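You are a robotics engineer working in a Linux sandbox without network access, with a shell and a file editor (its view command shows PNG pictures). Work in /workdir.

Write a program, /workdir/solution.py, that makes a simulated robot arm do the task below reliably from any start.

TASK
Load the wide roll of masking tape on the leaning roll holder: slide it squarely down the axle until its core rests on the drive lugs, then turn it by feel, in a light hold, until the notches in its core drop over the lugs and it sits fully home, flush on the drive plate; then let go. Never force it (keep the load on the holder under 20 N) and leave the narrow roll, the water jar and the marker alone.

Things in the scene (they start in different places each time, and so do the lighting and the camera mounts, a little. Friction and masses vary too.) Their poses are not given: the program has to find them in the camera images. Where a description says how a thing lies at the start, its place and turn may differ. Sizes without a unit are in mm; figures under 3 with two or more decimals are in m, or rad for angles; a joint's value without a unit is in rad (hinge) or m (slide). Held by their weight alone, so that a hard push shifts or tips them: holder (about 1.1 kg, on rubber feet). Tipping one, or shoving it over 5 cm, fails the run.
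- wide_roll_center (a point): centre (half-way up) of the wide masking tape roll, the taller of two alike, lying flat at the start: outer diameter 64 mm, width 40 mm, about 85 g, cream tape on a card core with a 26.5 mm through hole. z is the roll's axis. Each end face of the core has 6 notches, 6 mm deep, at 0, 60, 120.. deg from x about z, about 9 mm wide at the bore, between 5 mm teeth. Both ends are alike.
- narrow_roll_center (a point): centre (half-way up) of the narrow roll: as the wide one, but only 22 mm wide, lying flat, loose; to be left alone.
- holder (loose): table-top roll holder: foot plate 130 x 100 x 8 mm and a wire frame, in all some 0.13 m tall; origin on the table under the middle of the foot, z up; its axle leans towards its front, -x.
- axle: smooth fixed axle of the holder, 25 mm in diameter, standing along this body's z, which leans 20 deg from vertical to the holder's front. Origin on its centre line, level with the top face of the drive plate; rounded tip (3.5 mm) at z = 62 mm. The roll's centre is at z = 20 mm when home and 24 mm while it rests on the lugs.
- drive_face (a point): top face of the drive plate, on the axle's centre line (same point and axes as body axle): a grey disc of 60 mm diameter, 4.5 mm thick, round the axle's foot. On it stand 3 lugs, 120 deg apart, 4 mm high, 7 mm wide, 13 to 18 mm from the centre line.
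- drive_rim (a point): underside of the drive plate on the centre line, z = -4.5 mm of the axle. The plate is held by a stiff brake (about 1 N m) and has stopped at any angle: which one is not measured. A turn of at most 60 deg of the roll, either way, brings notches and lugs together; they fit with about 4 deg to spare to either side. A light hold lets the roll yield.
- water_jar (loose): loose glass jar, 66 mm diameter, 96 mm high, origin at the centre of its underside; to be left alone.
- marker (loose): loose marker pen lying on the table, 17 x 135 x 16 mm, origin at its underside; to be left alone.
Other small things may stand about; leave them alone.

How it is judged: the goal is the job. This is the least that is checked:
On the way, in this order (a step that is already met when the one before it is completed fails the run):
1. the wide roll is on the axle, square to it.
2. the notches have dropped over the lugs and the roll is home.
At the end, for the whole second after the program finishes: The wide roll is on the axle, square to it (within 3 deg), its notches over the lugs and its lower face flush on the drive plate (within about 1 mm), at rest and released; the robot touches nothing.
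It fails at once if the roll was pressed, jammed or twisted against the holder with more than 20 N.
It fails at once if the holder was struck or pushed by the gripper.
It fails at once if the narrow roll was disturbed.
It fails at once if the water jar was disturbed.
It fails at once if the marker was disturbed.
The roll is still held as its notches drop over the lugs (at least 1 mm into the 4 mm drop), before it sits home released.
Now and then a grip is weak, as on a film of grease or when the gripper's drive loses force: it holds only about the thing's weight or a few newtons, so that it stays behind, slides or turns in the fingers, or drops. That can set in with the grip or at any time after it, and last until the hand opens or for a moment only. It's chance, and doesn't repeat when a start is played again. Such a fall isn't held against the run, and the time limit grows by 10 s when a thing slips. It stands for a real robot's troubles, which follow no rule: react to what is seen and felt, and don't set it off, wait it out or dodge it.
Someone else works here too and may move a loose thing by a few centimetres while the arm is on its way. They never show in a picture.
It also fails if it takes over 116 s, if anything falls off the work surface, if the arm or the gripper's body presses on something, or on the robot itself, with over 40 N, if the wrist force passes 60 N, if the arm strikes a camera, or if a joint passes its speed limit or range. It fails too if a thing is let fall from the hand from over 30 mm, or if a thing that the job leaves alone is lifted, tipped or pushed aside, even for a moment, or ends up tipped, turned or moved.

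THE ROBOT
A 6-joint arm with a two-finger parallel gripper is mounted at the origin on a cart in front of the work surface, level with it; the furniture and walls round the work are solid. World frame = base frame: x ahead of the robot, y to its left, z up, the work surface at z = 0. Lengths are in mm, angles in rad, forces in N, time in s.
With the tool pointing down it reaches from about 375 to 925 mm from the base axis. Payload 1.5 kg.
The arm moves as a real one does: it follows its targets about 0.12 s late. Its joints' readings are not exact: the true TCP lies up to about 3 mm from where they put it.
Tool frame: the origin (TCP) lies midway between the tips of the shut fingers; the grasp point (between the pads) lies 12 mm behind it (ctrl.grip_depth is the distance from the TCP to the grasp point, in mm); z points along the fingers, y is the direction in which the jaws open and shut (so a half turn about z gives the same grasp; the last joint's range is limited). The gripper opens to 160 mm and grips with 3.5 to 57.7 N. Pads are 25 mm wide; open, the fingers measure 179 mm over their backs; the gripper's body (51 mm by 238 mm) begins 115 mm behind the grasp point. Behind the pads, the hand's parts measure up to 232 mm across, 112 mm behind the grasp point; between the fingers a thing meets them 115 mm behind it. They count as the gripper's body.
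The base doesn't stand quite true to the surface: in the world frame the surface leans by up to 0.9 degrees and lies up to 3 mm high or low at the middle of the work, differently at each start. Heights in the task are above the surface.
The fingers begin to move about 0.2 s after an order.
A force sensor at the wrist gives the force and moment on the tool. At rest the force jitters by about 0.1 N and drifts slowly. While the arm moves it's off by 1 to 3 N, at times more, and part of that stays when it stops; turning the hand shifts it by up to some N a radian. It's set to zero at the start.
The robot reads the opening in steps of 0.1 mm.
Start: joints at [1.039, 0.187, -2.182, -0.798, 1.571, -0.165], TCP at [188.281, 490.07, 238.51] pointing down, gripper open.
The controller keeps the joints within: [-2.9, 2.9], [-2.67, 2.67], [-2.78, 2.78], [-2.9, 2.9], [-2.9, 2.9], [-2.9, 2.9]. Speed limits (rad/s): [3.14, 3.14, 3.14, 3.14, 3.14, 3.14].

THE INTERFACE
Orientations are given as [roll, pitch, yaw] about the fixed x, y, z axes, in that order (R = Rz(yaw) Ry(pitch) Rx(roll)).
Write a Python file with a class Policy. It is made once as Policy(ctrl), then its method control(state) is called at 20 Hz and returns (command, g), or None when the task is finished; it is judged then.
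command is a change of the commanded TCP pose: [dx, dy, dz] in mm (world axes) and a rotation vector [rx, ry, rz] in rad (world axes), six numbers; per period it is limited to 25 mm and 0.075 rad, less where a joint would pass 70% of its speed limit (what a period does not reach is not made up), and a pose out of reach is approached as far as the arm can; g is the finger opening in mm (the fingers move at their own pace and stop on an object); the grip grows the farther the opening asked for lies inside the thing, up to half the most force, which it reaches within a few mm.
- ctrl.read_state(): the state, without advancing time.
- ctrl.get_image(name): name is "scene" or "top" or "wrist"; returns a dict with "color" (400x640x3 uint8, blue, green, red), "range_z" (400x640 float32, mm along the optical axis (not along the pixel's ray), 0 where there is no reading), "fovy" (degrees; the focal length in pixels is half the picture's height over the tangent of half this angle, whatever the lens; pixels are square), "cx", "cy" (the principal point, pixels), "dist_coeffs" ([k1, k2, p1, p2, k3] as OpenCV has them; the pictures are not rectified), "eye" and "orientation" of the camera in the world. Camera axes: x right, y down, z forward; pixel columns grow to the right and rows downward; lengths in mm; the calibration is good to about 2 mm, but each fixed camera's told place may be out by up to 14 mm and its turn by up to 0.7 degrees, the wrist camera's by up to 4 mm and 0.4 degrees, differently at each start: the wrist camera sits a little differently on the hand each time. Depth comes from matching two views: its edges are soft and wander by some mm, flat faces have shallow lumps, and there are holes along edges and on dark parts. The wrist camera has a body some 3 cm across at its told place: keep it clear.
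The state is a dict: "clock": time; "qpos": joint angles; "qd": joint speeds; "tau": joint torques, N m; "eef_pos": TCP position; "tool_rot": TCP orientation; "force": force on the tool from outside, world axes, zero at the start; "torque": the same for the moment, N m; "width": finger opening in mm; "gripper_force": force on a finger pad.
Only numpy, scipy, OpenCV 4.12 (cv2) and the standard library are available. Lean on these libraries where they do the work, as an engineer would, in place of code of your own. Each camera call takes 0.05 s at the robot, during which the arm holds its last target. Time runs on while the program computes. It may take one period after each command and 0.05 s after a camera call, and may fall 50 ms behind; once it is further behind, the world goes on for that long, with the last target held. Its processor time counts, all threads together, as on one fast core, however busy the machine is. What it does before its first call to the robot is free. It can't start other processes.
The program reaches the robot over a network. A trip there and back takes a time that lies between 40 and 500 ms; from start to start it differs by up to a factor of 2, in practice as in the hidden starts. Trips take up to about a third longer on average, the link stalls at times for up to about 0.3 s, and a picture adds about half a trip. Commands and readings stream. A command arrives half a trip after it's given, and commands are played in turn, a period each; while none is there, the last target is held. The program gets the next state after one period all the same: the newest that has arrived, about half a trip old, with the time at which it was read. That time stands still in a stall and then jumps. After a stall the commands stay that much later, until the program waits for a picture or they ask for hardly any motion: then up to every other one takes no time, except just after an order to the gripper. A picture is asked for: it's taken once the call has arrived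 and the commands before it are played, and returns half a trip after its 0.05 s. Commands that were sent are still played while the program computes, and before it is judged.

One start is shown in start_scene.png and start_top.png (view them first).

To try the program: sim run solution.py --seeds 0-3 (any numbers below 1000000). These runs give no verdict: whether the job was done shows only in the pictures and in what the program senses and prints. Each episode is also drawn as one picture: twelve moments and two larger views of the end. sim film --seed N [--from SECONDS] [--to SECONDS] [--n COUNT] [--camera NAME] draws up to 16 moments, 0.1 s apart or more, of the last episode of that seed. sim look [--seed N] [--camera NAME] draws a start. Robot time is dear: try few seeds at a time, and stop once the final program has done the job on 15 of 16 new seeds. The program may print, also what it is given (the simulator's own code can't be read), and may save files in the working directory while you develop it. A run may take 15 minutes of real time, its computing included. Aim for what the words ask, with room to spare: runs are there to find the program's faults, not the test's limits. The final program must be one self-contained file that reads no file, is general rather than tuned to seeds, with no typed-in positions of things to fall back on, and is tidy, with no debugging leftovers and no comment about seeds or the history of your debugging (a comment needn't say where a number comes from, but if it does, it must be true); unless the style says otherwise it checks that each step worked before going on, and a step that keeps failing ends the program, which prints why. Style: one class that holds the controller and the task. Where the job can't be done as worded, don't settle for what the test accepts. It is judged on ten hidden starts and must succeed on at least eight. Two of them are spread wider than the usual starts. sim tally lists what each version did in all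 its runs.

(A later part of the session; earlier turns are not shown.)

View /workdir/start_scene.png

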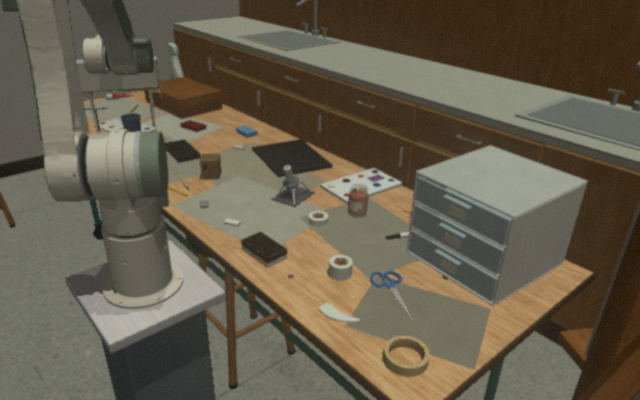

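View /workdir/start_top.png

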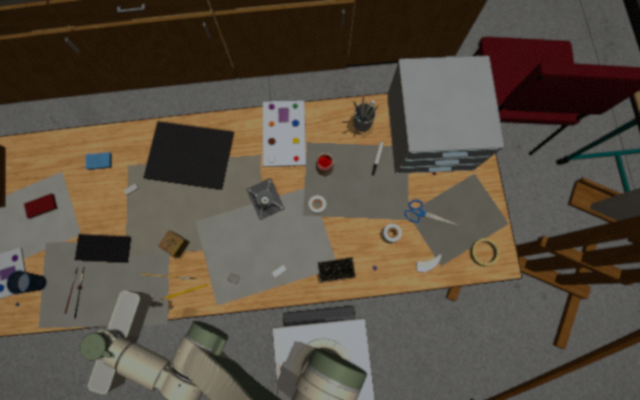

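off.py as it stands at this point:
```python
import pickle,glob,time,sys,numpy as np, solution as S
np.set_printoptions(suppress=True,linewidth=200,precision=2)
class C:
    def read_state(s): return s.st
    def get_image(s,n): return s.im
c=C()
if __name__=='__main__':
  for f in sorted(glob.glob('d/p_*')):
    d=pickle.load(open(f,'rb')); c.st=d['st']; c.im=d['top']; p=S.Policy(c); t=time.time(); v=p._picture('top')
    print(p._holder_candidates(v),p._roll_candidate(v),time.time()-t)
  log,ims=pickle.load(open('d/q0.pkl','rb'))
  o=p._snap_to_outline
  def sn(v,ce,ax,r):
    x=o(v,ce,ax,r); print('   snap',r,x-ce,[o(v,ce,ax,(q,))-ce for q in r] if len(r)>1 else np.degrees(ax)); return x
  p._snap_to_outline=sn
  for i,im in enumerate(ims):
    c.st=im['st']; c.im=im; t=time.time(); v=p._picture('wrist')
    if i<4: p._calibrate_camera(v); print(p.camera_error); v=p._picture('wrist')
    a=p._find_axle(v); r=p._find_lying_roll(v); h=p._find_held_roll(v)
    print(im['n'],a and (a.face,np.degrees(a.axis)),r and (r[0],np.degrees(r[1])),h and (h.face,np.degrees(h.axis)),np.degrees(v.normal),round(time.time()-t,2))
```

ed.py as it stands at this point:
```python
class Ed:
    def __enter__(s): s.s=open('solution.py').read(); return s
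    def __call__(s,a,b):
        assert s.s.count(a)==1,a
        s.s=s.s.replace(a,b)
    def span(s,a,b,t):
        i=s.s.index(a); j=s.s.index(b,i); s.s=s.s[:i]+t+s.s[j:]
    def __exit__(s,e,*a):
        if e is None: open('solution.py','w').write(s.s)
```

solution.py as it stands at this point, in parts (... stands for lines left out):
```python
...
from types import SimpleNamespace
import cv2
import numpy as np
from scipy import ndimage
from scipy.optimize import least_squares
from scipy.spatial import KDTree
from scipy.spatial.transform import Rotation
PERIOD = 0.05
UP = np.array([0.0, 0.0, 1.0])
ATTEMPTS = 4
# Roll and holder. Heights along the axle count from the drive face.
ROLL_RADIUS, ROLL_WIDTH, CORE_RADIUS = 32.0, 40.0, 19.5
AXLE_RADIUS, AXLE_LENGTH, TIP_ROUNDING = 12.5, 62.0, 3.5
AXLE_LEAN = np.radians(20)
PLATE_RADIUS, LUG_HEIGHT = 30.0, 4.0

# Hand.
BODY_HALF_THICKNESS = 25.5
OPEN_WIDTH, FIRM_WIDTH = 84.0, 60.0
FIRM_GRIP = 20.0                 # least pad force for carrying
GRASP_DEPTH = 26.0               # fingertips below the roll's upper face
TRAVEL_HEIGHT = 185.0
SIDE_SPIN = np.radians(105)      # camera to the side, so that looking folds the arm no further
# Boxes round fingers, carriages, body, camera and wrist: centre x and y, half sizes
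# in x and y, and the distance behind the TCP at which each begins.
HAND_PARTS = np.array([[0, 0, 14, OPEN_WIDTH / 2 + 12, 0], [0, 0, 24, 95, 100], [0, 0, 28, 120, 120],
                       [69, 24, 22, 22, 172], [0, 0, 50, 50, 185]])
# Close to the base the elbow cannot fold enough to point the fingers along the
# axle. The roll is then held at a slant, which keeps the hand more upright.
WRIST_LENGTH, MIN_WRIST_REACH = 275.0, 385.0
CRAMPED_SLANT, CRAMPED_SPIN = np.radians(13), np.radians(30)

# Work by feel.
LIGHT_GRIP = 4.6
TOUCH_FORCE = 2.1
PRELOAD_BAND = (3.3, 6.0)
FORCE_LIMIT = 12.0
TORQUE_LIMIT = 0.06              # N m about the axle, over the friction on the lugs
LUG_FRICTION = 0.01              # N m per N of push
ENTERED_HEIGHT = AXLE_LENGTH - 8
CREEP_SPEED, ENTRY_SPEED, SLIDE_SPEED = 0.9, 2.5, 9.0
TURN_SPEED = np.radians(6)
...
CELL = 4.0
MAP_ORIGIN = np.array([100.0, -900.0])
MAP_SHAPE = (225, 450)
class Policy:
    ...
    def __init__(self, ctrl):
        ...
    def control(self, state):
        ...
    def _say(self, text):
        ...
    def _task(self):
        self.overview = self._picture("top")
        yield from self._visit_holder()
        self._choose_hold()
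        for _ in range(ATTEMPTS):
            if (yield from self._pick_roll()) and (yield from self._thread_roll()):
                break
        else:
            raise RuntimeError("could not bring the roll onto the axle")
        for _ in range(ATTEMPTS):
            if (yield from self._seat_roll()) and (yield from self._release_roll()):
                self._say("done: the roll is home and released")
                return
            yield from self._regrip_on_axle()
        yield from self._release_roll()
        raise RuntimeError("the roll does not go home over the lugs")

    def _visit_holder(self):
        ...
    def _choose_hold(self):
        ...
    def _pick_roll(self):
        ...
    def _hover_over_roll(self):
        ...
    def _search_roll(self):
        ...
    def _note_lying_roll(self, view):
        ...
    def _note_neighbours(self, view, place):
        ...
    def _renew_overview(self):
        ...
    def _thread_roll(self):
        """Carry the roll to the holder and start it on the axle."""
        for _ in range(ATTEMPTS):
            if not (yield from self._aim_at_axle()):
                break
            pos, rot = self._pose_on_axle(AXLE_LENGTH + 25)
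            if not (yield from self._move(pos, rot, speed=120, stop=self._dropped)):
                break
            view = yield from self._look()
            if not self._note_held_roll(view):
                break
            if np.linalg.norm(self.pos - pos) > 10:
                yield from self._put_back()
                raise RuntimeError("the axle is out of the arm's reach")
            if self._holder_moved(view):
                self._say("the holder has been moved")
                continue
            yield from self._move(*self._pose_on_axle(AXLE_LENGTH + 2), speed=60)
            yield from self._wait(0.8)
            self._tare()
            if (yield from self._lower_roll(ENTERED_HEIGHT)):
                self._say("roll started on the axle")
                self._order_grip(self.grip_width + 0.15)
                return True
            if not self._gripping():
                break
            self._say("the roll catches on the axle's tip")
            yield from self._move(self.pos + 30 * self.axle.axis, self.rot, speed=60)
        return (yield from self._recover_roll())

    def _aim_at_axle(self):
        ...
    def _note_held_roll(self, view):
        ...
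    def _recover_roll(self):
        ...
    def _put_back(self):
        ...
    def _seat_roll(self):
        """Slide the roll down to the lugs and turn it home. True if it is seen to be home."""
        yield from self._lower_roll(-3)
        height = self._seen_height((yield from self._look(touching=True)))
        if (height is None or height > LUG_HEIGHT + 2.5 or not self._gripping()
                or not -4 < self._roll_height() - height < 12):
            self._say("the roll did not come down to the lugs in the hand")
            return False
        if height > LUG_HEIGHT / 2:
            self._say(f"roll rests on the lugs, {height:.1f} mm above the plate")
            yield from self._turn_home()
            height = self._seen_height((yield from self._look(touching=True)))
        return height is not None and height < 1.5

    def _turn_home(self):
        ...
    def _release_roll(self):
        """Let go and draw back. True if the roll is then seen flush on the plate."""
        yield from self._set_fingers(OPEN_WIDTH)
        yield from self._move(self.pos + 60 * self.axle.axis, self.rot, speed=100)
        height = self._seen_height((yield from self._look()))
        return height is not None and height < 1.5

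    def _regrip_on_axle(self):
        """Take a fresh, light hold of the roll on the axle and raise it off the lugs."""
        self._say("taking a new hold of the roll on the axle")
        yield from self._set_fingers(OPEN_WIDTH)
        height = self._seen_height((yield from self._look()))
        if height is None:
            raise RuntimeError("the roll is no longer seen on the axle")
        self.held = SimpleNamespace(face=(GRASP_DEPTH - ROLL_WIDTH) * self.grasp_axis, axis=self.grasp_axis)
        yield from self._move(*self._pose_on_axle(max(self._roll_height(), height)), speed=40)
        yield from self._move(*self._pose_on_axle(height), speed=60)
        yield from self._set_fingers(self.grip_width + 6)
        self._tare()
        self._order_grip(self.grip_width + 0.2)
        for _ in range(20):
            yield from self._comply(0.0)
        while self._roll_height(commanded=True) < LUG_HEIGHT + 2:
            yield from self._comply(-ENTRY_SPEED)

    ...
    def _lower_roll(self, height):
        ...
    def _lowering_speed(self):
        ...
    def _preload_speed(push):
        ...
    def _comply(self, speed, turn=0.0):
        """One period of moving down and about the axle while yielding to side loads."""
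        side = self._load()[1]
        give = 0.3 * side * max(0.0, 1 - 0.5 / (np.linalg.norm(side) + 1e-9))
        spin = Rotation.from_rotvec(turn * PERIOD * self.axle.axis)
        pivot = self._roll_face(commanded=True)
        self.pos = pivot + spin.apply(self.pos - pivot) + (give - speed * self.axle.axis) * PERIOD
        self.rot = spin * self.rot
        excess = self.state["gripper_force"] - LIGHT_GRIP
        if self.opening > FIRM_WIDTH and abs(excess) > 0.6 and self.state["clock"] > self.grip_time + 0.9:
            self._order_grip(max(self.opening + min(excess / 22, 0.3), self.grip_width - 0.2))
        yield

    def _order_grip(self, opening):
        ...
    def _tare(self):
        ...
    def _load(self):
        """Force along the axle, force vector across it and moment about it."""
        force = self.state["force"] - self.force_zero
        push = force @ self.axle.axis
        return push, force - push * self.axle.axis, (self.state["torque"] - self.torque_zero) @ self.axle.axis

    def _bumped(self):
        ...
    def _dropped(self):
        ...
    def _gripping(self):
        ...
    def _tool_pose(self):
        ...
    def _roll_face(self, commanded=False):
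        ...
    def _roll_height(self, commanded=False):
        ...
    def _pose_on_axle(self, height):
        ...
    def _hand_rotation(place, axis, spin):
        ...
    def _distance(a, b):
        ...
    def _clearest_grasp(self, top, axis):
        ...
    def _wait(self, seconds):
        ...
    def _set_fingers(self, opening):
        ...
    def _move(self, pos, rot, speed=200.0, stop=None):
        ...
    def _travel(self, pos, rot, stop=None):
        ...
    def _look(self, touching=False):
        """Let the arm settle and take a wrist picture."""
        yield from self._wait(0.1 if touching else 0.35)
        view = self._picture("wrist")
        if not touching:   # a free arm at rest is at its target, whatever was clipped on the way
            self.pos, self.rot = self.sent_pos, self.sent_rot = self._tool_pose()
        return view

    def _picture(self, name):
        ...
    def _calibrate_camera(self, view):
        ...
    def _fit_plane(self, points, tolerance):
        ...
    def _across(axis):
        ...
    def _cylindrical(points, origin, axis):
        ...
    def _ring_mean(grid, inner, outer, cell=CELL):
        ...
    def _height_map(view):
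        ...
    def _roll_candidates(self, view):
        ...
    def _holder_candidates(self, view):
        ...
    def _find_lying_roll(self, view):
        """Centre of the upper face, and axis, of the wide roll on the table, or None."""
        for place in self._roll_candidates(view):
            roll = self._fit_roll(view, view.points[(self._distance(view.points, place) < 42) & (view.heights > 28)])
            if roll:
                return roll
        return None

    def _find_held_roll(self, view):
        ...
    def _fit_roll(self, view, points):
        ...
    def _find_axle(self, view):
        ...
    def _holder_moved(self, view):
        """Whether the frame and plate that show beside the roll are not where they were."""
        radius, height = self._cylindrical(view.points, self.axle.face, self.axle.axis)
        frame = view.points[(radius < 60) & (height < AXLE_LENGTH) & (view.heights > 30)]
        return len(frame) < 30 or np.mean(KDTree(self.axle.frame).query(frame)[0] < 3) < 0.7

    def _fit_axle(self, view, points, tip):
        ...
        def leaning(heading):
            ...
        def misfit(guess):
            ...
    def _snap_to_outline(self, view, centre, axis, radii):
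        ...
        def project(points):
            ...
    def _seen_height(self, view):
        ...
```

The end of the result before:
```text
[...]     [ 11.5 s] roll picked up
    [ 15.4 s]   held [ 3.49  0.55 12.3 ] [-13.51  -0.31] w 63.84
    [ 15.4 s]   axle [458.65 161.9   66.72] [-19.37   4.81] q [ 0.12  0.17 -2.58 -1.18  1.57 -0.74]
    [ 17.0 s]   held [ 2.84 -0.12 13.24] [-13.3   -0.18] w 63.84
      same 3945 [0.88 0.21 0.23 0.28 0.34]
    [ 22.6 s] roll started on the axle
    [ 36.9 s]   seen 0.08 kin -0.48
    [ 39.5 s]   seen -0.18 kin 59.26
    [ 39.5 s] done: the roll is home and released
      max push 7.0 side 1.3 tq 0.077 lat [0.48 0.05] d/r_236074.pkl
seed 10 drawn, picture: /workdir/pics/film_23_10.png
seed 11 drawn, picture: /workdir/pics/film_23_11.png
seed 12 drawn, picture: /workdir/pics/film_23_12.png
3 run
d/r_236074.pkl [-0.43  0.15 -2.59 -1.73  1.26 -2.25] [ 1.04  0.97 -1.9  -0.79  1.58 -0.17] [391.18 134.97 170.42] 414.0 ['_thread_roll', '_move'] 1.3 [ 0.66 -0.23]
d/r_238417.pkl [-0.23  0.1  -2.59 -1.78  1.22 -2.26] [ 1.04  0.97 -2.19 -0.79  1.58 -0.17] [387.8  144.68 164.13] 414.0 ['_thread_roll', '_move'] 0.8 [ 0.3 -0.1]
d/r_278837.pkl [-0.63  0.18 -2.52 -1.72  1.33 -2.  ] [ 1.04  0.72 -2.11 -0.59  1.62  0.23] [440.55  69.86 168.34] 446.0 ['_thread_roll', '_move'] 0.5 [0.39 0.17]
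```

```bash
cd /workdir; cat > t3.py <<'E'
from off import *
from scipy.spatial.transform import Rotation as R
for f in sorted(glob.glob('d/r_*'))[:8]:
  log,ims=pickle.load(open(f,'rb')); L=[l for l in log if '_lower_roll' in l['ph']]
  r=R.from_euler('xyz',[l['tool_rot'] for l in L]).inv(); F=r.apply([l['force'] for l in L]); T=r.apply([l['torque'] for l in L])
  A=np.c_[F,np.ones(len(F))]; k=np.linalg.lstsq(A,T,rcond=None)[0]*1000; print(f,k[0,1].round(),k[1,0].round(),k[1,2].round())
E
python3 t3.py
python3 - <<'E'
from ed import Ed
with Ed() as rep:
  rep("BODY_HALF_THICKNESS = 25.5\n","BODY_HALF_THICKNESS = 25.5\nSENSOR_OFFSET = 235.0            # force sensor behind the TCP\n")
  rep('''        return push, force - push * self.axle.axis, (self.state["torque"] - self.torque_zero) @ self.axle.axis
''','''        lever = self.rot.apply(self.held.face + SENSOR_OFFSET * UP) / 1000
        torque = self.state["torque"] - self.torque_zero - np.cross(lever, force)
        return push, force - push * self.axle.axis, torque @ self.axle.axis
''')
  rep("[0] < 3) < 0.7","[0] < 3) < 0.6")
E
cat solution.py devtail.py - > devf.py <<'E'

_Dev=Policy
class Policy(_Dev):
    a=0; b=0
    def _holder_moved(s,v):
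        r=super()._holder_moved(v); s.a+=1
        if s.a==1: s.axle.face=s.axle.face+7*s._across(s.axle.axis)[1]; print('INJECT 7mm')
        if s.a==2: s.axle.face=s.axle.face+2.2*s._across(s.axle.axis)[0]; print('INJECT 2.2mm')
        return r
    def _note_held_roll(s,v):
        s.b+=1
        return super()._note_held_roll(v) and s.b!=2
E
sim run devf.py --seeds 14
```

```text
d/r_236074.pkl 63.0 -133.0 -24.0
d/r_238417.pkl 35.0 10.0 1.0
d/r_250793.pkl 185.0 -56.0 -24.0
d/r_255063.pkl 12.0 -33.0 8.0
d/r_256833.pkl 233.0 -24.0 -6.0
d/r_258670.pkl 17.0 -39.0 4.0
d/r_258950.pkl 138.0 -53.0 -6.0
d/r_268063.pkl 241.0 -21.0 -6.0
seed 14: ran (66.97 s, 1.19 s of it while the program computed)
  peaks (forces smoothed over 0.04 s; joint_speed as a share of its limit): {'wrist_N': 10.57, 'joint_speed': 0.55}
  printed:
      cam [-2.44  0.22  0.  ]
    [  2.6 s]   axle [464.21 286.98  62.16] [-19.12  -4.75] q [ 0.43  0.26 -2.16 -0.84  1.58 -1.99]
      grasp [432.    36.    40.19] 13.4;  grasp [441.    45.25  37.3 ] 28.0;[ 10.4 s]   held [ 0.39  0.2  13.3 ] [0.02 0.14] w 63.96
    [ 10.4 s] roll picked up
    [ 14.3 s]   held [ 0.62 -0.14 13.87] [-0.08  0.04] w 63.96
    [ 14.3 s] setting the roll down for a new grasp
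      grasp [441.05  44.87  38.25] 28.0;  grasp [441.05  44.87  38.25] 28.0;[ 28.0 s]   held [ 0.    0.02 13.86] [0.1  0.21] w 63.96
    [ 28.0 s] roll picked up
    [ 30.8 s]   held [ 0.55 -0.95 15.13] [0.04 0.31] w 63.96
    [ 30.8 s]   axle [462.56 288.53  62.89] [-19.04  -4.97] q [ 0.29  0.54 -2.55 -1.88  1.56 -2.1 ]
    [ 32.4 s]   held [-0.24  0.07 13.78] [0.13 0.26] w 63.96
      same 1632 [0.98 0.13 0.09 0.2  0.37]
    INJECT 7mm
    [ 35.8 s] the roll catches on the axle's tip
    [ 38.1 s]   held [ 0.07 -0.03 13.82] [0.06 0.16] w 63.96
    [ 38.1 s]   axle [462.38 288.45  62.72] [-19.1   -4.82] q [ 0.31  0.54 -2.54 -1.86  1.56 -2.1 ]
    [ 39.7 s]   held [-0.16  0.14 13.77] [0.11 0.2 ] w 63.96
      same 1525 [0.98 0.12 0.05 0.15 0.4 ]
    INJECT 2.2mm
    [ 45.5 s] roll started on the axle
    [ 54.6 s]   seen 3.64 kin 3.99
    [ 54.6 s] roll rests on the lugs, 3.6 mm above the plate
    [ 62.8 s] turned 17 deg, the hand sank 3.8 mm
    [ 63.2 s]   seen -0.19 kin 0.18
    [ 65.5 s]   seen -0.25 kin 59.81
    [ 65.5 s] done: the roll is home and released
      max push 10.6 side 3.5 tq 0.063 lat [-1.48  0.91] d/r_238827.pkl
seed 14 drawn, picture: /workdir/pics/film_24_14.png
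1 run
```

```bash
cd /workdir; python3 - <<'E'
from ed import Ed
with Ed() as rep:
  rep("0.1 if touching else 0.35","0.1 if touching else 0.55")
  rep('''        height = self._seen_height((yield from self._look()))
        return height is not None and height < 1.5
''','''        height = self._seen_height((yield from self._look()))
        if height is None:
            return False
        self._say(f"released, gap to the plate seen as {height:.1f} mm")
        return height < 1.0
''')
  rep('''        yield from self._release_roll()
        raise RuntimeError("the roll does not go home over the lugs")''','''        yield from self._lower_roll(0)
        yield from self._release_roll()
        raise RuntimeError("the roll does not go home over the lugs")''')
  rep('''            roll = self._fit_roll(view, view.points[(self._distance(view.points, place) < 42) & (view.heights > 28)])
''','''            upper = (self._distance(view.points, place) < ROLL_RADIUS + 10) & (view.heights > 28)
            roll = self._fit_roll(view, view.points[upper])
''')
  rep('''        excess = self.state["gripper_force"] - LIGHT_GRIP
        if self.opening > FIRM_WIDTH and abs(excess) > 0.6 and self.state["clock"] > self.grip_time + 0.9:
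            self._order_grip(max(self.opening + min(excess / 22, 0.3), self.grip_width - 0.2))
        yield
''','''        if self.opening > FIRM_WIDTH:
            self._keep_grip_light()
        yield

    def _keep_grip_light(self):
        """Trim the opening towards the light hold, once the last order has taken effect."""
        excess = self.state["gripper_force"] - LIGHT_GRIP
        if abs(excess) > 0.6 and self.state["clock"] > self.grip_time + 0.9:
            self._order_grip(max(self.opening + min(excess / GRIP_STIFFNESS, 0.3), self.grip_width - 0.2))
''')
  rep("TOUCH_FORCE = 2.1","GRIP_STIFFNESS = 22.0            # N per mm of opening ordered\nTOUCH_FORCE = 2.1")
E
sed -n 1,420p solution.py; awk 'length>112' solution.py; wc -l solution.py
```

```bash
cd /workdir; sim run solution.py --seeds 100-107 | grep -v drawn
```

```text
"""Load the wide roll of masking tape on the leaning roll holder.

The top camera finds things roughly and the wrist camera exactly. The held roll
and the axle are measured in one picture, so that calibration errors cancel.
The roll is then slid down the axle and turned onto the lugs by feel.

Units are mm, rad, N and s. Methods that take robot time are generators that
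yield once per control period.
"""
from types import SimpleNamespace

import cv2
import numpy as np
from scipy import ndimage
from scipy.optimize import least_squares
from scipy.spatial import KDTree
from scipy.spatial.transform import Rotation

PERIOD = 0.05
UP = np.array([0.0, 0.0, 1.0])
ATTEMPTS = 4

# Roll and holder. Heights along the axle count from the drive face.
ROLL_RADIUS, ROLL_WIDTH, CORE_RADIUS = 32.0, 40.0, 19.5
AXLE_RADIUS, AXLE_LENGTH, TIP_ROUNDING = 12.5, 62.0, 3.5
AXLE_LEAN = np.radians(20)
PLATE_RADIUS, LUG_HEIGHT = 30.0, 4.0

# Hand.
BODY_HALF_THICKNESS = 25.5
SENSOR_OFFSET = 235.0            # force sensor behind the TCP
OPEN_WIDTH, FIRM_WIDTH = 84.0, 60.0
FIRM_GRIP = 20.0                 # least pad force for carrying
GRASP_DEPTH = 26.0               # fingertips below the roll's upper face
TRAVEL_HEIGHT = 185.0
SIDE_SPIN = np.radians(105)      # camera to the side, so that looking folds the arm no further
# Boxes round fingers, carriages, body, camera and wrist: centre x and y, half sizes
# in x and y, and the distance behind the TCP at which each begins.
HAND_PARTS = np.array([[0, 0, 14, OPEN_WIDTH / 2 + 12, 0], [0, 0, 24, 95, 100], [0, 0, 28, 120, 120],
                       [69, 24, 22, 22, 172], [0, 0, 50, 50, 185]])
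# Close to the base the elbow cannot fold enough to point the fingers along the
# axle. The roll is then held at a slant, which keeps the hand more upright.
WRIST_LENGTH, MIN_WRIST_REACH = 275.0, 385.0
CRAMPED_SLANT, CRAMPED_SPIN = np.radians(13), np.radians(30)

# Work by feel.
LIGHT_GRIP = 4.6
GRIP_STIFFNESS = 22.0            # N per mm of opening ordered
TOUCH_FORCE = 2.1
PRELOAD_BAND = (3.3, 6.0)
FORCE_LIMIT = 12.0
TORQUE_LIMIT = 0.06              # N m about the axle, over the friction on the lugs
LUG_FRICTION = 0.01              # N m per N of push
ENTERED_HEIGHT = AXLE_LENGTH - 8
CREEP_SPEED, ENTRY_SPEED, SLIDE_SPEED = 0.9, 2.5, 9.0
TURN_SPEED = np.radians(6)

# Height map of the work surface.
CELL = 4.0
MAP_ORIGIN = np.array([100.0, -900.0])
MAP_SHAPE = (225, 450)


class Policy:
    """Controller and task."""

    def __init__(self, ctrl):
        self.ctrl = ctrl
        self.state = ctrl.read_state()
        self.pos, self.rot = self.sent_pos, self.sent_rot = self._tool_pose()   # commanded pose
        self.opening = OPEN_WIDTH
        self.rng = np.random.default_rng(0)
        self.rays = {}
        self.camera_error = np.zeros(3)   # of the wrist camera, in tool axes
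        self.top_error = np.zeros(3)      # of the top camera, in the world
        self.overview = None              # latest top view
        self.cramped = False
        self.grasp_axis = -UP             # the roll's axis as it is to be held, in tool axes
        self.axle = None                  # drive face centre and axis, in the world
        self.held = None                  # roll's lower face centre and axis, in tool axes
        self.lying = None                 # roll's upper face centre and axis on the table
        self.neighbours = None            # points of the things round the lying roll
        self.force_zero = np.zeros(3)
        self.torque_zero = np.zeros(3)
        self.grip_width = 2 * ROLL_RADIUS
        self.grip_time = 0.0
        self.steps = self._task()

    def control(self, state):
        self.state = state
        self.sent_pos, self.sent_rot = self.pos, self.rot
        try:
            next(self.steps)
        except StopIteration:
            return None
        except RuntimeError as reason:
            self._say(f"giving up: {reason}")
            return None
        turn = (self.rot * self.sent_rot.inv()).as_rotvec()
        return np.r_[self.pos - self.sent_pos, turn], self.opening

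    def _say(self, text):
        print(f"[{self.state['clock']:5.1f} s] {text}")

    # ------------------------------------------------------------------ task

    def _task(self):
        self.overview = self._picture("top")
        yield from self._visit_holder()
        self._choose_hold()
        for _ in range(ATTEMPTS):
            if (yield from self._pick_roll()) and (yield from self._thread_roll()):
                break
        else:
            raise RuntimeError("could not bring the roll onto the axle")
        for _ in range(ATTEMPTS):
            if (yield from self._seat_roll()) and (yield from self._release_roll()):
                self._say("done: the roll is home and released")
                return
            yield from self._regrip_on_axle()
        yield from self._lower_roll(0)
        yield from self._release_roll()
        raise RuntimeError("the roll does not go home over the lugs")

    def _visit_holder(self):
        """Look closely at the likely places until one of them is the holder."""
        for tip in self._holder_candidates(self.overview)[:3]:
            rot = self._hand_rotation(tip, UP, SIDE_SPIN)
            yield from self._travel(np.r_[tip[:2], TRAVEL_HEIGHT + 30], rot)
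            view = yield from self._look()
            self._calibrate_camera(view)
            self.axle = self._find_axle(view)
            if self.axle:
                self.top_error[:2] = tip - (self.axle.face + AXLE_LENGTH * self.axle.axis)[:2]
                self.overview.points -= self.top_error
                return
        raise RuntimeError("the holder is nowhere to be seen")

    def _choose_hold(self):
        wrist = self.axle.face + (AXLE_LENGTH + ROLL_WIDTH + WRIST_LENGTH) * self.axle.axis
        self.cramped = np.hypot(*wrist[:2]) < MIN_WRIST_REACH
        if self.cramped:
            self._say("the holder is close to the base: the roll will be held at a slant")
            self.grasp_axis = -np.array([np.sin(CRAMPED_SLANT), 0.0, np.cos(CRAMPED_SLANT)])

    def _pick_roll(self):
        """Grasp the roll from above and check that it comes up with the hand."""
        rot = yield from self._hover_over_roll()
        top, axis = self.lying
        self._tare()
        grasp = top - GRASP_DEPTH * axis
        if not (yield from self._move(grasp, rot, speed=60, stop=self._bumped)):
            self._say("the fingers met something on the way down")
            yield from self._move(top + 30 * axis, rot)
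            return False
        yield from self._set_fingers(FIRM_WIDTH)
        self.grip_width = self.state["width"]
        if abs(self.grip_width - 2 * ROLL_RADIUS) < 2.5 and self.state["gripper_force"] > FIRM_GRIP:
            yield from self._move(grasp + 15 * axis, rot, speed=60)
            if self._note_held_roll((yield from self._look())):
                tilt = np.linalg.norm(self.held.axis - self.grasp_axis)
                lifted = (self._roll_face() - top) @ axis + ROLL_WIDTH - ROLL_RADIUS * tilt
                if lifted > 12.5 and tilt < 0.08 and self.state["gripper_force"] > FIRM_GRIP:
                    self._say("roll picked up")
                    return True
                yield from self._move(self.pos - max(lifted - 1, 0) * axis, rot, speed=30)
        self._say("the grip does not hold")
        yield from self._set_fingers(OPEN_WIDTH)
        yield from self._move(top + 30 * axis, rot)
        return False

    def _hover_over_roll(self):
        """Bring the open hand just above the roll, following it if it is moved. Returns its rotation."""
        for _ in range(ATTEMPTS):
            if not self.lying:
                yield from self._search_roll()
            top, axis = self.lying
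            rot, clearance = self._clearest_grasp(top, axis)
            if clearance < 2:
                raise RuntimeError("there is no room for the fingers round the roll")
            if self._distance(top, self.pos) > 12 or (rot * self.rot.inv()).magnitude() > 0.1:
                yield from self._travel(np.r_[top[:2], TRAVEL_HEIGHT - 10], rot)
            yield from self._move(top + 15 * axis, rot)
            self.lying = self._find_lying_roll((yield from self._look()))
            if self.lying and self._distance(self.lying[0], top) < 6:
                return rot
        raise RuntimeError("the roll does not stay in one place")

    def _search_roll(self):
        """Find the roll in the top view, then measure it and its neighbours from above."""
        for attempt in range(3):
            if attempt or self.held:
                yield from self._renew_overview()
            for place in self._roll_candidates(self.overview):
                self._note_neighbours(self.overview, place)
                rot = self._clearest_grasp(place, UP)[0]
                yield from self._travel(np.r_[place[:2], TRAVEL_HEIGHT - 10], rot)
                if self._note_lying_roll((yield from self._look())):
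                    return
        raise RuntimeError("the wide roll is not to be seen lying flat within reach")

    def _note_lying_roll(self, view):
        self.lying = self._find_lying_roll(view)
        if self.lying:
            self._note_neighbours(view, self.lying[0])
        return self.lying

    def _note_neighbours(self, view, place):
        apart = self._distance(view.points, place)
        near = view.points[(view.heights > 9) & (apart > ROLL_RADIUS + 7) & (apart < 220)]
        tall = self.overview.points[(self.overview.heights > 70) & (self.overview.heights < 350)]
        self.neighbours = np.vstack([near[::1 + len(near) // 6000], tall[self._distance(tall, place) < 220]])

    def _renew_overview(self):
        """Swing the arm out of the top camera's way and take a new picture."""
        aside = np.array([200.0, 480.0, TRAVEL_HEIGHT + 50])
        yield from self._travel(aside, self._hand_rotation(aside, UP, SIDE_SPIN / 2))
        self.overview = self._picture("top")

    def _thread_roll(self):
        """Carry the roll to the holder and start it on the axle."""
        for _ in range(ATTEMPTS):
            if not (yield from self._aim_at_axle()):
                break
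            pos, rot = self._pose_on_axle(AXLE_LENGTH + 25)
            if not (yield from self._move(pos, rot, speed=120, stop=self._dropped)):
                break
            view = yield from self._look()
            if not self._note_held_roll(view):
                break
            if np.linalg.norm(self.pos - pos) > 10:
                yield from self._put_back()
                raise RuntimeError("the axle is out of the arm's reach")
            if self._holder_moved(view):
                self._say("the holder has been moved")
                continue
            yield from self._move(*self._pose_on_axle(AXLE_LENGTH + 2), speed=60)
            yield from self._wait(0.8)
            self._tare()
            if (yield from self._lower_roll(ENTERED_HEIGHT)):
                self._say("roll started on the axle")
                self._order_grip(self.grip_width + 0.15)
                return True
            if not self._gripping():
                break
            self._say("the roll catches on the axle's tip")
            yield from self._move(self.pos + 30 * self.axle.axis, self.rot, speed=60)
        return (yield from self._recover_roll())

    def _aim_at_axle(self):
        """Measure axle and held roll in one picture, with the roll drawn aside."""
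        for attempt in range(ATTEMPTS):
            pos, rot = self._pose_on_axle(AXLE_LENGTH + 35)
            if self.cramped:
                rot = self._hand_rotation(self.axle.face, UP, CRAMPED_SPIN)
            pos = pos - rot.apply([45.0 if self.cramped else 70.0, 0.0, 0.0])
            if attempt:
                yield from self._move(pos, rot, speed=120, stop=self._dropped)
            else:
                yield from self._travel(pos, rot, stop=self._dropped)
            if self._dropped():
                return False
            view = yield from self._look()
            if not self._note_held_roll(view):
                return False
            expected, axle = self.axle, self._find_axle(view)
            if axle:
                self.axle = axle
                if self._distance(axle.face, expected.face) < 12 and axle.axis @ expected.axis > np.cos(0.04):
                    return True
        yield from self._put_back()
        raise RuntimeError("the axle cannot be measured")

    def _note_held_roll(self, view):
        """Update the roll's pose in the hand. False if it is gone or too far askew to work with."""
        held = self._find_held_roll(view)
        if not held or self._dropped() or held.axis @ self.grasp_axis < np.cos(0.35) or held.face[2] < 7:
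            return False
        self.held = held
        return True

    def _recover_roll(self):
        """Deal with a roll that has slipped or will not go on. True if it sits on the axle."""
        if self._gripping() and not self._dropped():
            self._say("setting the roll down for a new grasp")
            yield from self._put_back()
            return False
        self._say("the roll has fallen from the hand")
        yield from self._set_fingers(OPEN_WIDTH)
        yield from self._move(self.pos + 80 * self.axle.axis, self.rot)
        view = yield from self._look()
        if self._seen_height(view) is not None:
            yield from self._regrip_on_axle()
            return True
        self._note_lying_roll(view)
        return False

    def _put_back(self):
        """Set the held roll down where it was picked up."""
        top, axis = self.lying
        rot = self._clearest_grasp(top, axis)[0]
        yield from self._travel(top + 5 * axis, rot)
        yield from self._wait(0.7)
        self._tare()
        yield from self._move(top - GRASP_DEPTH * axis, rot, speed=6, stop=self._bumped)
        yield from self._set_fingers(OPEN_WIDTH)
        yield from self._move(top + 40 * axis, rot)

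    def _seat_roll(self):
        """Slide the roll down to the lugs and turn it home. True if it is seen to be home."""
        yield from self._lower_roll(-3)
        height = self._seen_height((yield from self._look(touching=True)))
        if (height is None or height > LUG_HEIGHT + 2.5 or not self._gripping()
                or not -4 < self._roll_height() - height < 12):
            self._say("the roll did not come down to the lugs in the hand")
            return False
        if height > LUG_HEIGHT / 2:
            self._say(f"roll rests on the lugs, {height:.1f} mm above the plate")
            yield from self._turn_home()
            height = self._seen_height((yield from self._look(touching=True)))
        return height is not None and height < 1.5

    def _turn_home(self):
        """Turn the roll under a light preload, and follow it down when it gives way."""
        level = self._roll_height()
        sense = np.sign(self.state["qpos"][5])   # towards the middle of the last joint's range
        turned, settled = 0.0, 0
        for _ in range(int(22 / PERIOD)):
            push, side, torque = self._load()
            sunk = level - self._roll_height()
            bearing = push > TOUCH_FORCE
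            settled = settled + 1 if sunk > 0.7 * LUG_HEIGHT and bearing else 0
            if (settled > 5 or sunk > LUG_HEIGHT + 2 or turned > np.radians(75)
                    or not self._gripping() or np.hypot(push, np.linalg.norm(side)) > FORCE_LIMIT):
                break
            if -sense * torque > TORQUE_LIMIT + LUG_FRICTION * push:
                turn = -TURN_SPEED / 3
            else:
                turn = TURN_SPEED if bearing and sunk < 1.0 else 0.0
            turned += turn * PERIOD
            speed = CREEP_SPEED if sunk > 0.6 and not bearing else self._preload_speed(push)
            yield from self._comply(speed, sense * turn)
        self._say(f"turned {np.degrees(turned):.0f} deg, the hand sank {sunk:.1f} mm")

    def _release_roll(self):
        """Let go and draw back. True if the roll is then seen flush on the plate."""
        yield from self._set_fingers(OPEN_WIDTH)
        yield from self._move(self.pos + 60 * self.axle.axis, self.rot, speed=100)
        height = self._seen_height((yield from self._look()))
        if height is None:
            return False
        self._say(f"released, gap to the plate seen as {height:.1f} mm")
        return height < 1.0

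    def _regrip_on_axle(self):
        """Take a fresh, light hold of the roll on the axle and raise it off the lugs."""
        self._say("taking a new hold of the roll on the axle")
        yield from self._set_fingers(OPEN_WIDTH)
        height = self._seen_height((yield from self._look()))
        if height is None:
            raise RuntimeError("the roll is no longer seen on the axle")
        self.held = SimpleNamespace(face=(GRASP_DEPTH - ROLL_WIDTH) * self.grasp_axis, axis=self.grasp_axis)
        yield from self._move(*self._pose_on_axle(max(self._roll_height(), height)), speed=40)
        yield from self._move(*self._pose_on_axle(height), speed=60)
        yield from self._set_fingers(self.grip_width + 6)
        self._tare()
        self._order_grip(self.grip_width + 0.2)
        for _ in range(20):
            yield from self._comply(0.0)
        while self._roll_height(commanded=True) < LUG_HEIGHT + 2:
            yield from self._comply(-ENTRY_SPEED)

    # ----------------------------------------------------------- work by feel

    def _lower_roll(self, height):
        """Slide the roll down the axle to a height. False if it is stopped or lost before."""
        blocked = 0
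        while self._roll_height(commanded=True) > height:
            push, side, _ = self._load()
            speed = self._lowering_speed()
            blocked = blocked + 1 if push > TOUCH_FORCE + 0.2 * speed else 0
            if blocked > 12 or not self._gripping():
                return False
            if blocked:
                yield from self._comply(self._preload_speed(push))
            else:
                yield from self._comply(speed * np.clip(1.5 - np.linalg.norm(side) / 4, 0.1, 1))
        return True

    def _lowering_speed(self):
        """Fast only along the smooth axle and in a hold light enough to yield."""
        above_lugs = self._roll_height(commanded=True) - LUG_HEIGHT
        if above_lugs < 0.8:
            return CREEP_SPEED
        if above_lugs < 3 or self.opening == FIRM_WIDTH or self.state["gripper_force"] > 1.5 * LIGHT_GRIP:
            return ENTRY_SPEED
        return SLIDE_SPEED

    @staticmethod
    def _preload_speed(push):
        """Feed rate that keeps the push in its band; the band is wide because the joints stick."""
        return np.interp(push, [0, *PRELOAD_BAND, FORCE_LIMIT - 2, FORCE_LIMIT], [0.6, 0, 0, -0.6, -4])

    def _comply(self, speed, turn=0.0):
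        """One period of moving down and about the axle while yielding to side loads."""
        side = self._load()[1]
        give = 0.3 * side * max(0.0, 1 - 0.5 / (np.linalg.norm(side) + 1e-9))
        spin = Rotation.from_rotvec(turn * PERIOD * self.axle.axis)
        pivot = self._roll_face(commanded=True)
        self.pos = pivot + spin.apply(self.pos - pivot) + (give - speed * self.axle.axis) * PERIOD
        self.rot = spin * self.rot
        if self.opening > FIRM_WIDTH:
            self._keep_grip_light()
        yield

    def _keep_grip_light(self):
        """Trim the opening towards the light hold, once the last order has taken effect."""
        excess = self.state["gripper_force"] - LIGHT_GRIP
        if abs(excess) > 0.6 and self.state["clock"] > self.grip_time + 0.9:
            self._order_grip(max(self.opening + min(excess / GRIP_STIFFNESS, 0.3), self.grip_width - 0.2))
            return np.cos(AXLE_LEAN) * view.normal + np.sin(AXLE_LEAN) * ([np.cos(heading), np.sin(heading)] @ level)
778 solution.py
```

```text
seed 100: ran (45.46 s, 0.63 s of it while the program computed)
  peaks (forces smoothed over 0.04 s; joint_speed as a share of its limit): {'wrist_N': 7.16, 'joint_speed': 0.51}
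  printed:
    [ 10.7 s] roll picked up
    [ 21.3 s] roll started on the axle
    [ 30.7 s] roll rests on the lugs, 3.7 mm above the plate
    [ 41.0 s] turned 28 deg, the hand sank 3.8 mm
    [ 44.1 s] released, gap to the plate seen as -0.1 mm
    [ 44.1 s] done: the roll is home and released
seed 101: ran (44.96 s, 0.57 s of it while the program computed)
  peaks (forces smoothed over 0.04 s; joint_speed as a share of its limit): {'wrist_N': 7.47, 'joint_speed': 0.47}
  printed:
    [ 12.2 s] roll picked up
    [ 23.4 s] roll started on the axle
    [ 33.3 s] roll rests on the lugs, 3.6 mm above the plate
    [ 40.1 s] turned 9 deg, the hand sank 3.6 mm
    [ 43.5 s] released, gap to the plate seen as -0.1 mm
    [ 43.5 s] done: the roll is home and released
seed 102: ran (45.79 s, 0.58 s of it while the program computed)
  peaks (forces smoothed over 0.04 s; joint_speed as a share of its limit): {'wrist_N': 6.73, 'joint_speed': 0.45}; upsets: ['wide_roll was moved 26 mm at 5.2 s']
  printed:
    [  3.5 s] the holder is close to the base: the roll will be held at a slant
    [ 12.8 s] roll picked up
    [ 24.0 s] roll started on the axle
    [ 34.8 s] roll rests on the lugs, 3.3 mm above the plate
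    [ 40.9 s] turned 6 deg, the hand sank 3.4 mm
    [ 44.4 s] released, gap to the plate seen as -0.0 mm
    [ 44.4 s] done: the roll is home and released
seed 103: ran (46.58 s, 0.56 s of it while the program computed)
  peaks (forces smoothed over 0.04 s; joint_speed as a share of its limit): {'wrist_N': 6.94, 'joint_speed': 0.57}; upsets: ['wide_roll was moved 18 mm at 5.0 s']
  printed:
    [  2.8 s] the holder is close to the base: the roll will be held at a slant
    [ 12.6 s] roll picked up
    [ 23.6 s] roll started on the axle
    [ 32.5 s] roll rests on the lugs, 3.6 mm above the plate
    [ 42.3 s] turned 23 deg, the hand sank 3.9 mm
    [ 45.2 s] released, gap to the plate seen as -0.1 mm
    [ 45.2 s] done: the roll is home and released
seed 104: ran (48.19 s, 0.63 s of it while the program computed)
  peaks (forces smoothed over 0.04 s; joint_speed as a share of its limit): {'wrist_N': 6.89, 'joint_speed': 0.51}
  printed:
    [ 10.1 s] the grip does not hold
    [ 16.1 s] roll picked up
    [ 27.2 s] roll started on the axle
    [ 37.0 s] roll rests on the lugs, 3.5 mm above the plate
    [ 43.6 s] turned 11 deg, the hand sank 3.6 mm
    [ 46.8 s] released, gap to the plate seen as -0.1 mm
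    [ 46.8 s] done: the roll is home and released
seed 105: ran (43.82 s, 0.49 s of it while the program computed)
  peaks (forces smoothed over 0.04 s; joint_speed as a share of its limit): {'wrist_N': 6.27, 'joint_speed': 0.45}; upsets: ['wide_roll was moved 29 mm at 5.9 s']
  printed:
    [ 13.1 s] roll picked up
    [ 25.3 s] roll started on the axle
    [ 42.3 s] released, gap to the plate seen as -0.1 mm
    [ 42.3 s] done: the roll is home and released
seed 106: ran (55.58 s, 0.72 s of it while the program computed)
  peaks (forces smoothed over 0.04 s; joint_speed as a share of its limit): {'wrist_N': 6.91, 'joint_speed': 0.43}
  printed:
    [ 12.8 s] the grip does not hold
    [ 18.9 s] roll picked up
    [ 30.9 s] roll started on the axle
    [ 39.7 s] roll rests on the lugs, 3.7 mm above the plate
    [ 51.1 s] turned 30 deg, the hand sank 3.7 mm
    [ 54.2 s] released, gap to the plate seen as -0.2 mm
    [ 54.2 s] done: the roll is home and released
seed 107: ran (61.52 s, 0.72 s of it while the program computed)
  peaks (forces smoothed over 0.04 s; joint_speed as a share of its limit): {'wrist_N': 7.48, 'joint_speed': 0.44}
  printed:
    [  3.6 s] the holder is close to the base: the roll will be held at a slant
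    [ 12.9 s] roll picked up
    [ 14.6 s] the roll has fallen from the hand
    [ 23.1 s] roll picked up
    [ 35.1 s] roll started on the axle
    [ 44.1 s] roll rests on the lugs, 3.2 mm above the plate
    [ 56.6 s] turned 40 deg, the hand sank 3.6 mm
    [ 60.1 s] released, gap to the plate seen as -0.1 mm
    [ 60.1 s] done: the roll is home and released
8 run
```

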